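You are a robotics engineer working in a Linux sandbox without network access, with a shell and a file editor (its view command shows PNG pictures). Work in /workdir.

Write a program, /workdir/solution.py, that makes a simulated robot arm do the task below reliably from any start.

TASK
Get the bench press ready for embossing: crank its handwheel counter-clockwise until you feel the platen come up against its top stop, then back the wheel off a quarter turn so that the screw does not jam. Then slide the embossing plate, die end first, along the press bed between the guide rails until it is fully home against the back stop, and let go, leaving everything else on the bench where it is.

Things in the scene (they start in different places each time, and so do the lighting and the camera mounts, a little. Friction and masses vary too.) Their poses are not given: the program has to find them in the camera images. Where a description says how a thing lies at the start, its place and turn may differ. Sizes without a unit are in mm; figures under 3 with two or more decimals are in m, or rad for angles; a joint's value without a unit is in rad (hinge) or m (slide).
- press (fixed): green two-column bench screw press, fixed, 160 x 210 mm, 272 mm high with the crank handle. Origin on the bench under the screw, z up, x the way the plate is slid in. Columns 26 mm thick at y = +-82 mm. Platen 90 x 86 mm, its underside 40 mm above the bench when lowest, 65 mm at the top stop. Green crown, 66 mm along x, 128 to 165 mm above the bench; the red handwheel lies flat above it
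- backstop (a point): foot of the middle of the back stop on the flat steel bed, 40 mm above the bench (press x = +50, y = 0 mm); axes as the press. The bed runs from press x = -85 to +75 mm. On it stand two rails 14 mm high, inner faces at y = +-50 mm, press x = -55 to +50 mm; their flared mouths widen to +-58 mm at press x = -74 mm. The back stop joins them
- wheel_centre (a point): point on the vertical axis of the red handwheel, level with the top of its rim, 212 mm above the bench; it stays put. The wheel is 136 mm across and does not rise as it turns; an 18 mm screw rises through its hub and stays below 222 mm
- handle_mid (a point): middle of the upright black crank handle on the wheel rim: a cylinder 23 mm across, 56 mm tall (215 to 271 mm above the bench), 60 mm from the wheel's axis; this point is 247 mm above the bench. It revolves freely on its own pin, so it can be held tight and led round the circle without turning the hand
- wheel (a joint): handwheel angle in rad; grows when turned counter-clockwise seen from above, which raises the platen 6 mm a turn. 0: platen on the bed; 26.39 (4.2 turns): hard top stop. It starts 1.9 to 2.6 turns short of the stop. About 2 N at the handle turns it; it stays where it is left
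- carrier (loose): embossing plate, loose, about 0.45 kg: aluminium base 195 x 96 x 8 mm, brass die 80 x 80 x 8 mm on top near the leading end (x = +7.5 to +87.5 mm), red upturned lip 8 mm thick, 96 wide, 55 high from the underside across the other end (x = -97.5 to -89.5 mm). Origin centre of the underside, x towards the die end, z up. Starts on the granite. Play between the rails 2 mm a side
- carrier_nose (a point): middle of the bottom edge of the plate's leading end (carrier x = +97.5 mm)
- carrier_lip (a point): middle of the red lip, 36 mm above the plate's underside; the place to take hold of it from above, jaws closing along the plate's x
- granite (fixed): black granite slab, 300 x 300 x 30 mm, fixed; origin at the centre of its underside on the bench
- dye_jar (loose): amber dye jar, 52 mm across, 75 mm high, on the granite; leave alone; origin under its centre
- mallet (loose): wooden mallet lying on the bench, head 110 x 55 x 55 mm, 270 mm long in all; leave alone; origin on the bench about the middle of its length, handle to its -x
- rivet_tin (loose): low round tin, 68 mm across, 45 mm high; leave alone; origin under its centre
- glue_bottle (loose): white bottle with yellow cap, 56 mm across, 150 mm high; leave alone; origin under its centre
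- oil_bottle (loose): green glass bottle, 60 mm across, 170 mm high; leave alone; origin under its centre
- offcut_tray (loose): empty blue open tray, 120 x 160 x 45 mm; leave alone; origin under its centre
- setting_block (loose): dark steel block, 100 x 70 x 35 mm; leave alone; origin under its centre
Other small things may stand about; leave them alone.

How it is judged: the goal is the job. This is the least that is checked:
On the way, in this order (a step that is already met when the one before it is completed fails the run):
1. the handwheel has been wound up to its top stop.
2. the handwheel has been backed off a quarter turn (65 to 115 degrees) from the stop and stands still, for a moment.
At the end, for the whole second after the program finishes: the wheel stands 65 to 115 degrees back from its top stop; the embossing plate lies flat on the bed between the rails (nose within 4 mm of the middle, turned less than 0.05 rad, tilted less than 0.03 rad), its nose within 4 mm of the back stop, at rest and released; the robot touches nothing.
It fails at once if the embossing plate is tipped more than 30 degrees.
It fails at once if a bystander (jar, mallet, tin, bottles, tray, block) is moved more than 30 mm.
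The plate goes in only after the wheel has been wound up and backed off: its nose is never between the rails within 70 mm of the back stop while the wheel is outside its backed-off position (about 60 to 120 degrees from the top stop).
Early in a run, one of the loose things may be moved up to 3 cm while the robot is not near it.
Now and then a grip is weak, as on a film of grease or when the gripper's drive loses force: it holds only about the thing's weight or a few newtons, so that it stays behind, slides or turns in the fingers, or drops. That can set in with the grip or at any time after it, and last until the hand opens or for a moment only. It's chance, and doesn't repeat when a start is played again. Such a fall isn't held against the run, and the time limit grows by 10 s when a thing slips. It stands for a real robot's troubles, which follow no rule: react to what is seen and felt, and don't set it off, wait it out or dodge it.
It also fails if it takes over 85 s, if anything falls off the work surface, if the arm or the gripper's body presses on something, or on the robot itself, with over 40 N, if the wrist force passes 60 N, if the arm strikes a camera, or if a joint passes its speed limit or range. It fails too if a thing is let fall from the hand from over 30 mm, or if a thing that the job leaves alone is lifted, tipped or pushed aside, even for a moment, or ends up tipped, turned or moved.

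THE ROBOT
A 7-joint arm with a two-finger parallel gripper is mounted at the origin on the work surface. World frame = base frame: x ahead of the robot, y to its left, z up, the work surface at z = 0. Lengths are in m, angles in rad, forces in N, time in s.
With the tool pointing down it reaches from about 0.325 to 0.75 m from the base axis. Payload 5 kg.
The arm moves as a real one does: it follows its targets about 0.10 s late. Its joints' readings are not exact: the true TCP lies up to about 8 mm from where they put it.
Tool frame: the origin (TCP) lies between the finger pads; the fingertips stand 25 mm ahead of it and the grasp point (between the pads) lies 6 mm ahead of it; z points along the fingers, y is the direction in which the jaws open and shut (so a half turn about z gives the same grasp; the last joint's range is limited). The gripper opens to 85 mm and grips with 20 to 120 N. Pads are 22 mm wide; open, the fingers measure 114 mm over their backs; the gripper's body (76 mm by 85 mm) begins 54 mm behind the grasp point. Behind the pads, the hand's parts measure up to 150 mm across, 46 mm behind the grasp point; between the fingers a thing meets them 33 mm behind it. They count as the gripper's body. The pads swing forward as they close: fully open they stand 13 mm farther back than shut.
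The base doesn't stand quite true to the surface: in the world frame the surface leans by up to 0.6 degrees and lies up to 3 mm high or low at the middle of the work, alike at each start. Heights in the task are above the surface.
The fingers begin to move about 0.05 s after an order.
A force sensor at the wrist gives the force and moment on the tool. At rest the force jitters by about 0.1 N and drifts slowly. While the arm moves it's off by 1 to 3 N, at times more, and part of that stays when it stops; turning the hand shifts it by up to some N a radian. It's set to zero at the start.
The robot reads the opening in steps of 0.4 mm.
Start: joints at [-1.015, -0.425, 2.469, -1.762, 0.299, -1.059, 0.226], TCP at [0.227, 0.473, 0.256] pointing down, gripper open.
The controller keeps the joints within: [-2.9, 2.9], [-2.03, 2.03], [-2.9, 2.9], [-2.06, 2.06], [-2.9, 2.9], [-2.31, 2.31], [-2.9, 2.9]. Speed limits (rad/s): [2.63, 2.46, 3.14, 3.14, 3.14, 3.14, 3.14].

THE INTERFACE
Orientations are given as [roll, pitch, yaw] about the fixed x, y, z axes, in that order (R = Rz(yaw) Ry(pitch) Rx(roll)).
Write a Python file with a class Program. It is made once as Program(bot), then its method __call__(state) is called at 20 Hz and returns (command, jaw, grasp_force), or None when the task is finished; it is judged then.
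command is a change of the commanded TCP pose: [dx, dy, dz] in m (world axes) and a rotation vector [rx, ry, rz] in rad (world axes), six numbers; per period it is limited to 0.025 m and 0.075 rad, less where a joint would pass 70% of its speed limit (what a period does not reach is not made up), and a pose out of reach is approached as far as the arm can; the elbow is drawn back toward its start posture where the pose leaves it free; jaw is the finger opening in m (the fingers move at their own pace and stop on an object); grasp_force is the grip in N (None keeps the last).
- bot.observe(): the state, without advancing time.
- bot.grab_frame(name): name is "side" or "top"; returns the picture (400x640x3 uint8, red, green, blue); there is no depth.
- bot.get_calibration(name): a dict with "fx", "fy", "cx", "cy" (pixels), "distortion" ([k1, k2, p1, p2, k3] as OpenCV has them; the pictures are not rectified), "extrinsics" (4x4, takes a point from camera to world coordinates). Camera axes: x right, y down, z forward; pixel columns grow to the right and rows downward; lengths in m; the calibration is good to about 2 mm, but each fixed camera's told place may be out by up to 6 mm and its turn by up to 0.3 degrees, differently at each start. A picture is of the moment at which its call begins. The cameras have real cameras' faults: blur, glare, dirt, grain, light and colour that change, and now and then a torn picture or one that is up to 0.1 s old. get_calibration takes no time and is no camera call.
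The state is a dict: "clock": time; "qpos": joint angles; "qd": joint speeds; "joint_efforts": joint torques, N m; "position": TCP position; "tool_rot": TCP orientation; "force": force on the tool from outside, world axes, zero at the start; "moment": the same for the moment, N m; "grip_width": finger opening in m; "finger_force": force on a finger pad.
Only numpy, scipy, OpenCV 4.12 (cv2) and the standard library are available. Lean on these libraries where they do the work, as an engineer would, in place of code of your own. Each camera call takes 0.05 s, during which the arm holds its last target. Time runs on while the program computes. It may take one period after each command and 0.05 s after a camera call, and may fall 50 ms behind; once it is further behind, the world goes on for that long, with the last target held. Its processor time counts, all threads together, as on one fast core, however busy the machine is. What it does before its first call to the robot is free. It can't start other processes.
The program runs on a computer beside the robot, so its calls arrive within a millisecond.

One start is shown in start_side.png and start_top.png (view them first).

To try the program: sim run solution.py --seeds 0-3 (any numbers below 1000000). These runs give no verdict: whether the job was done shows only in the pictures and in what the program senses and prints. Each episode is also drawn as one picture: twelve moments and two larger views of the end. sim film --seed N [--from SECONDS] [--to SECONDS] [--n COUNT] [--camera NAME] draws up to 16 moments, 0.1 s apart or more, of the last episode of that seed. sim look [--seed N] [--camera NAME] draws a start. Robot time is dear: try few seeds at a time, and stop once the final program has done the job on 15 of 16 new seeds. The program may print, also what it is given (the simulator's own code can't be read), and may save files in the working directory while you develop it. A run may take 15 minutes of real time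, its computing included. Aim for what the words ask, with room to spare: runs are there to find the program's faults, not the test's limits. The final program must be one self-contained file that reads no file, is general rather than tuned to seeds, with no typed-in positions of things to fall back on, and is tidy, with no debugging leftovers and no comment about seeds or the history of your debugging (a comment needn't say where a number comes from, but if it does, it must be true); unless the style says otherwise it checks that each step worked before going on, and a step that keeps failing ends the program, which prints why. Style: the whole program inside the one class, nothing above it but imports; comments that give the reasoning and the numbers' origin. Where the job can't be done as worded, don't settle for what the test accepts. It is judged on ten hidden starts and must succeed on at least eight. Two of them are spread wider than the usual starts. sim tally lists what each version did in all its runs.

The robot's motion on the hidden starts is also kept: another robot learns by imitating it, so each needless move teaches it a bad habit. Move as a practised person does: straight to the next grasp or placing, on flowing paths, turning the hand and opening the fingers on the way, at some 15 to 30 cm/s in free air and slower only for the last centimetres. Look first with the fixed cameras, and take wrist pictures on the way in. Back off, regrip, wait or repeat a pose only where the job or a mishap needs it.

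View /workdir/start_side.png

View /workdir/start_top.png

```bash
cd /workdir; ls -la; sim --help; sim run --help; sim look --help; sim film --help; nproc; python3 -c "import cv2,scipy,numpy;print(cv2.__version__,scipy.__version__,numpy.__version__)"
```

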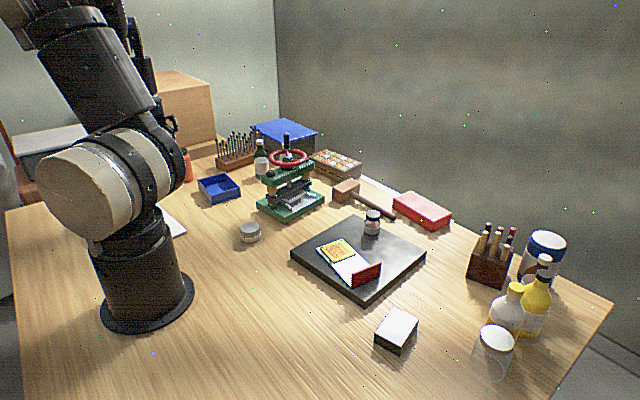

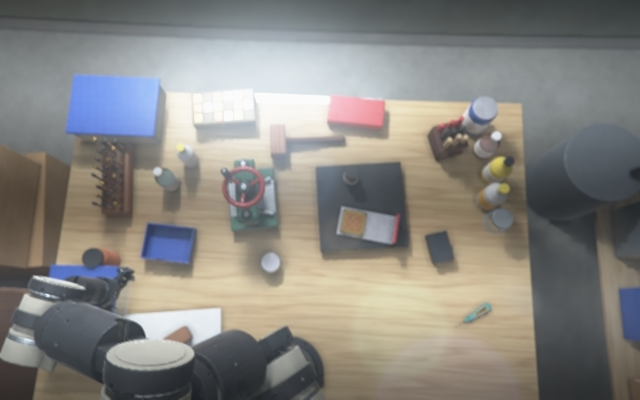

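```text
total 788
drwxr-xr-x  3 agent agent   4096 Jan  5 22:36 .
drwxr-xr-x 23 root  root    4096 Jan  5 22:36 ..
drwxr-xr-x  2 agent agent   4096 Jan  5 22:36 pics
-rw-r--r--  1 agent agent 547024 Jan  1  1970 start_side.png
-rw-r--r--  1 agent agent 245285 Jan  1  1970 start_top.png
usage: sim [-h] {run,look,film,tally} ...

positional arguments:
  {run,look,film,tally}

options:
  -h, --help            show this help message and exit
usage: sim run [-h] [--seeds SEEDS] [--film] program

positional arguments:
  program

options:
  -h, --help     show this help message and exit
  --seeds SEEDS
  --film
usage: sim look [-h] [--seed SEED] [--camera CAMERA]

options:
  -h, --help       show this help message and exit
  --seed SEED
  --camera CAMERA
usage: sim film [-h] [--seed SEED] [--from START] [--to STOP] [--n N]
                [--camera CAMERA]

options:
  -h, --help       show this help message and exit
  --seed SEED
  --from START
  --to STOP
  --n N
  --camera CAMERA
4
4.12.0 1.16.1 2.3.5
```

```bash
cd /workdir; mkdir -p data; cat > probe.py <<'E'
import numpy as np, pickle, time, os
class Program:
    def __init__(s,bot): s.bot=bot
    def __call__(s,st):
        b=s.bot
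        d={'st':st,'cal':{n:b.get_calibration(n) for n in('side','top')},'side':[],'top':[]}
        for i in range(5):
            for n in('side','top'): d[n].append(b.grab_frame(n))
        k='%.4f'%d['cal']['top']['extrinsics'][0][3]+'_%.4f'%d['cal']['top']['extrinsics'][1][3]
        pickle.dump(d,open('data/p_%s.pkl'%k,'wb'))
        print('KEY',k); print(st,d['cal'])
        return None
E
time sim run probe.py --seeds 0-1; sim look --seed 2; ls data pics; sim tally
```

```text
seed 0: ran (1.8 s)
  peaks (forces smoothed over 0.04 s; joint_speed as a share of its limit): {'wrist_N': 0.04, 'joint_speed': 0.0}
  printed:
    KEY 0.2004_-0.0910
    {'clock': 0.0, 'qpos': array([-1.01540872, -0.42533113,  2.46956204, -1.76269841,  0.2989476 ,
           -1.0587164 ,  0.22581708]), 'qd': array([-0.00203507, -0.0008918 , -0.00154762, -0.00020704,  0.00099964,
            0.00339752,  0.00028888]), 'joint_efforts': array([ 6.71998874e-01,  5.49829677e+01, -1.42306875e+01,  2.31965032e+01,
           -1.44705406e+00, -5.14649595e-02,  3.95455611e-03]), 'position': array([0.22728253, 0.4729591 , 0.25603682]), 'tool_rot': array([3.14113212e+00, 7.36711708e-04, 1.12294713e+00]), 'force': array([0., 0., 0.]), 'moment': array([-0.00239961, -0.00155216, -0.00360939]), 'finger_force': 0.0, 'grip_width': 0.085272} {'side': {'fx': 366.35, 'fy': 366.46, 'cx': 321.98, 'cy': 193.03, 'distortion': array([-0.0326 ,  0.03686, -0.00016, -0.00024, -0.01284]), 'extrinsics': array([[ 0.76816348, -0.30023711,  0.56549319, -0.11239958],
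           [-0.64010846, -0.37895174,  0.66832382, -0.85949911],
           [ 0.01363902, -0.87535893, -0.4832812 ,  0.71200424],
           [ 0.        ,  0.        ,  0.        ,  1.        ]])}, 'top': {'fx': 500.2, 'fy': 500.2, 'cx': 316.6, 'cy': 198.5, 'distortion': array([0.069, 0.   , 0.   , 0.   , 0.   ]), 'extrinsics': array([[-2.07893497e-02, -9.77431796e-01,  2.10225801e-01,
             2.00437843e-01],
           [-9.99773160e-01,  2.12980050e-02,  1.55610968e-04,
            -9.10175252e-02],
           [-4.62948926e-03, -2.10174878e-01, -9.77652847e-01,
             1.71733456e+00],
           [ 0.00000000e+00,  0.00000000e+00,  0.00000000e+00,
             1.00000000e+00]])}}
seed 1: ran (1.8 s)
  peaks (forces smoothed over 0.04 s; joint_speed as a share of its limit): {'wrist_N': 0.04, 'joint_speed': 0.0}
  printed:
    KEY 0.1827_-0.0805
    {'clock': 0.0, 'qpos': array([-1.01539765, -0.42532099,  2.46954661, -1.76270943,  0.29895073,
           -1.05868712,  0.2257952 ]), 'qd': array([-0.00174408, -0.00015281,  0.00224882,  0.00151441,  0.00124942,
            0.00188709,  0.00085897]), 'joint_efforts': array([ 6.72567937e-01,  5.49872021e+01, -1.42286519e+01,  2.32015437e+01,
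           -1.44328214e+00, -4.98386638e-02,  3.88825723e-03]), 'position': array([0.2272848 , 0.47296521, 0.25603859]), 'tool_rot': array([3.14114257e+00, 7.07877516e-04, 1.12296167e+00]), 'force': array([0., 0., 0.]), 'moment': array([ 0.00356178, -0.0081492 ,  0.00241102]), 'finger_force': 0.0, 'grip_width': 0.085272} {'side': {'fx': 366.35, 'fy': 366.46, 'cx': 321.98, 'cy': 193.03, 'distortion': array([-0.0326 ,  0.03686, -0.00016, -0.00024, -0.01284]), 'extrinsics': array([[ 0.75692059, -0.33486745,  0.56119071, -0.11296655],
           [-0.65326853, -0.36452693,  0.66359652, -0.84520217],
           [-0.01764775, -0.8688981 , -0.49467631,  0.72644966],
           [ 0.        ,  0.        ,  0.        ,  1.        ]])}, 'top': {'fx': 500.2, 'fy': 500.2, 'cx': 316.6, 'cy': 198.5, 'distortion': array([0.069, 0.   , 0.   , 0.   , 0.   ]), 'extrinsics': array([[-0.03496548, -0.97584677,  0.21563975,  0.18273742],
           [-0.99931696,  0.0367214 ,  0.0041405 , -0.08049147],
           [-0.01195908, -0.21534768, -0.97646421,  1.73825428],
           [ 0.        ,  0.        ,  0.        ,  1.        ]])}}
2 run
picture: /workdir/pics/look_1.png
data:
p_0.1827_-0.0805.pkl
p_0.2004_-0.0910.pkl

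pics:
look_1.png
version 1, probe.py: 2 runs, on seeds 0-1; peak wrist force 0 N, highest fall 0 mm, largest shift of a thing to be left alone 0 mm
The program as it stands hasn't run.

real	0m12.750s
user	0m0.043s
sys	0m0.005s
```

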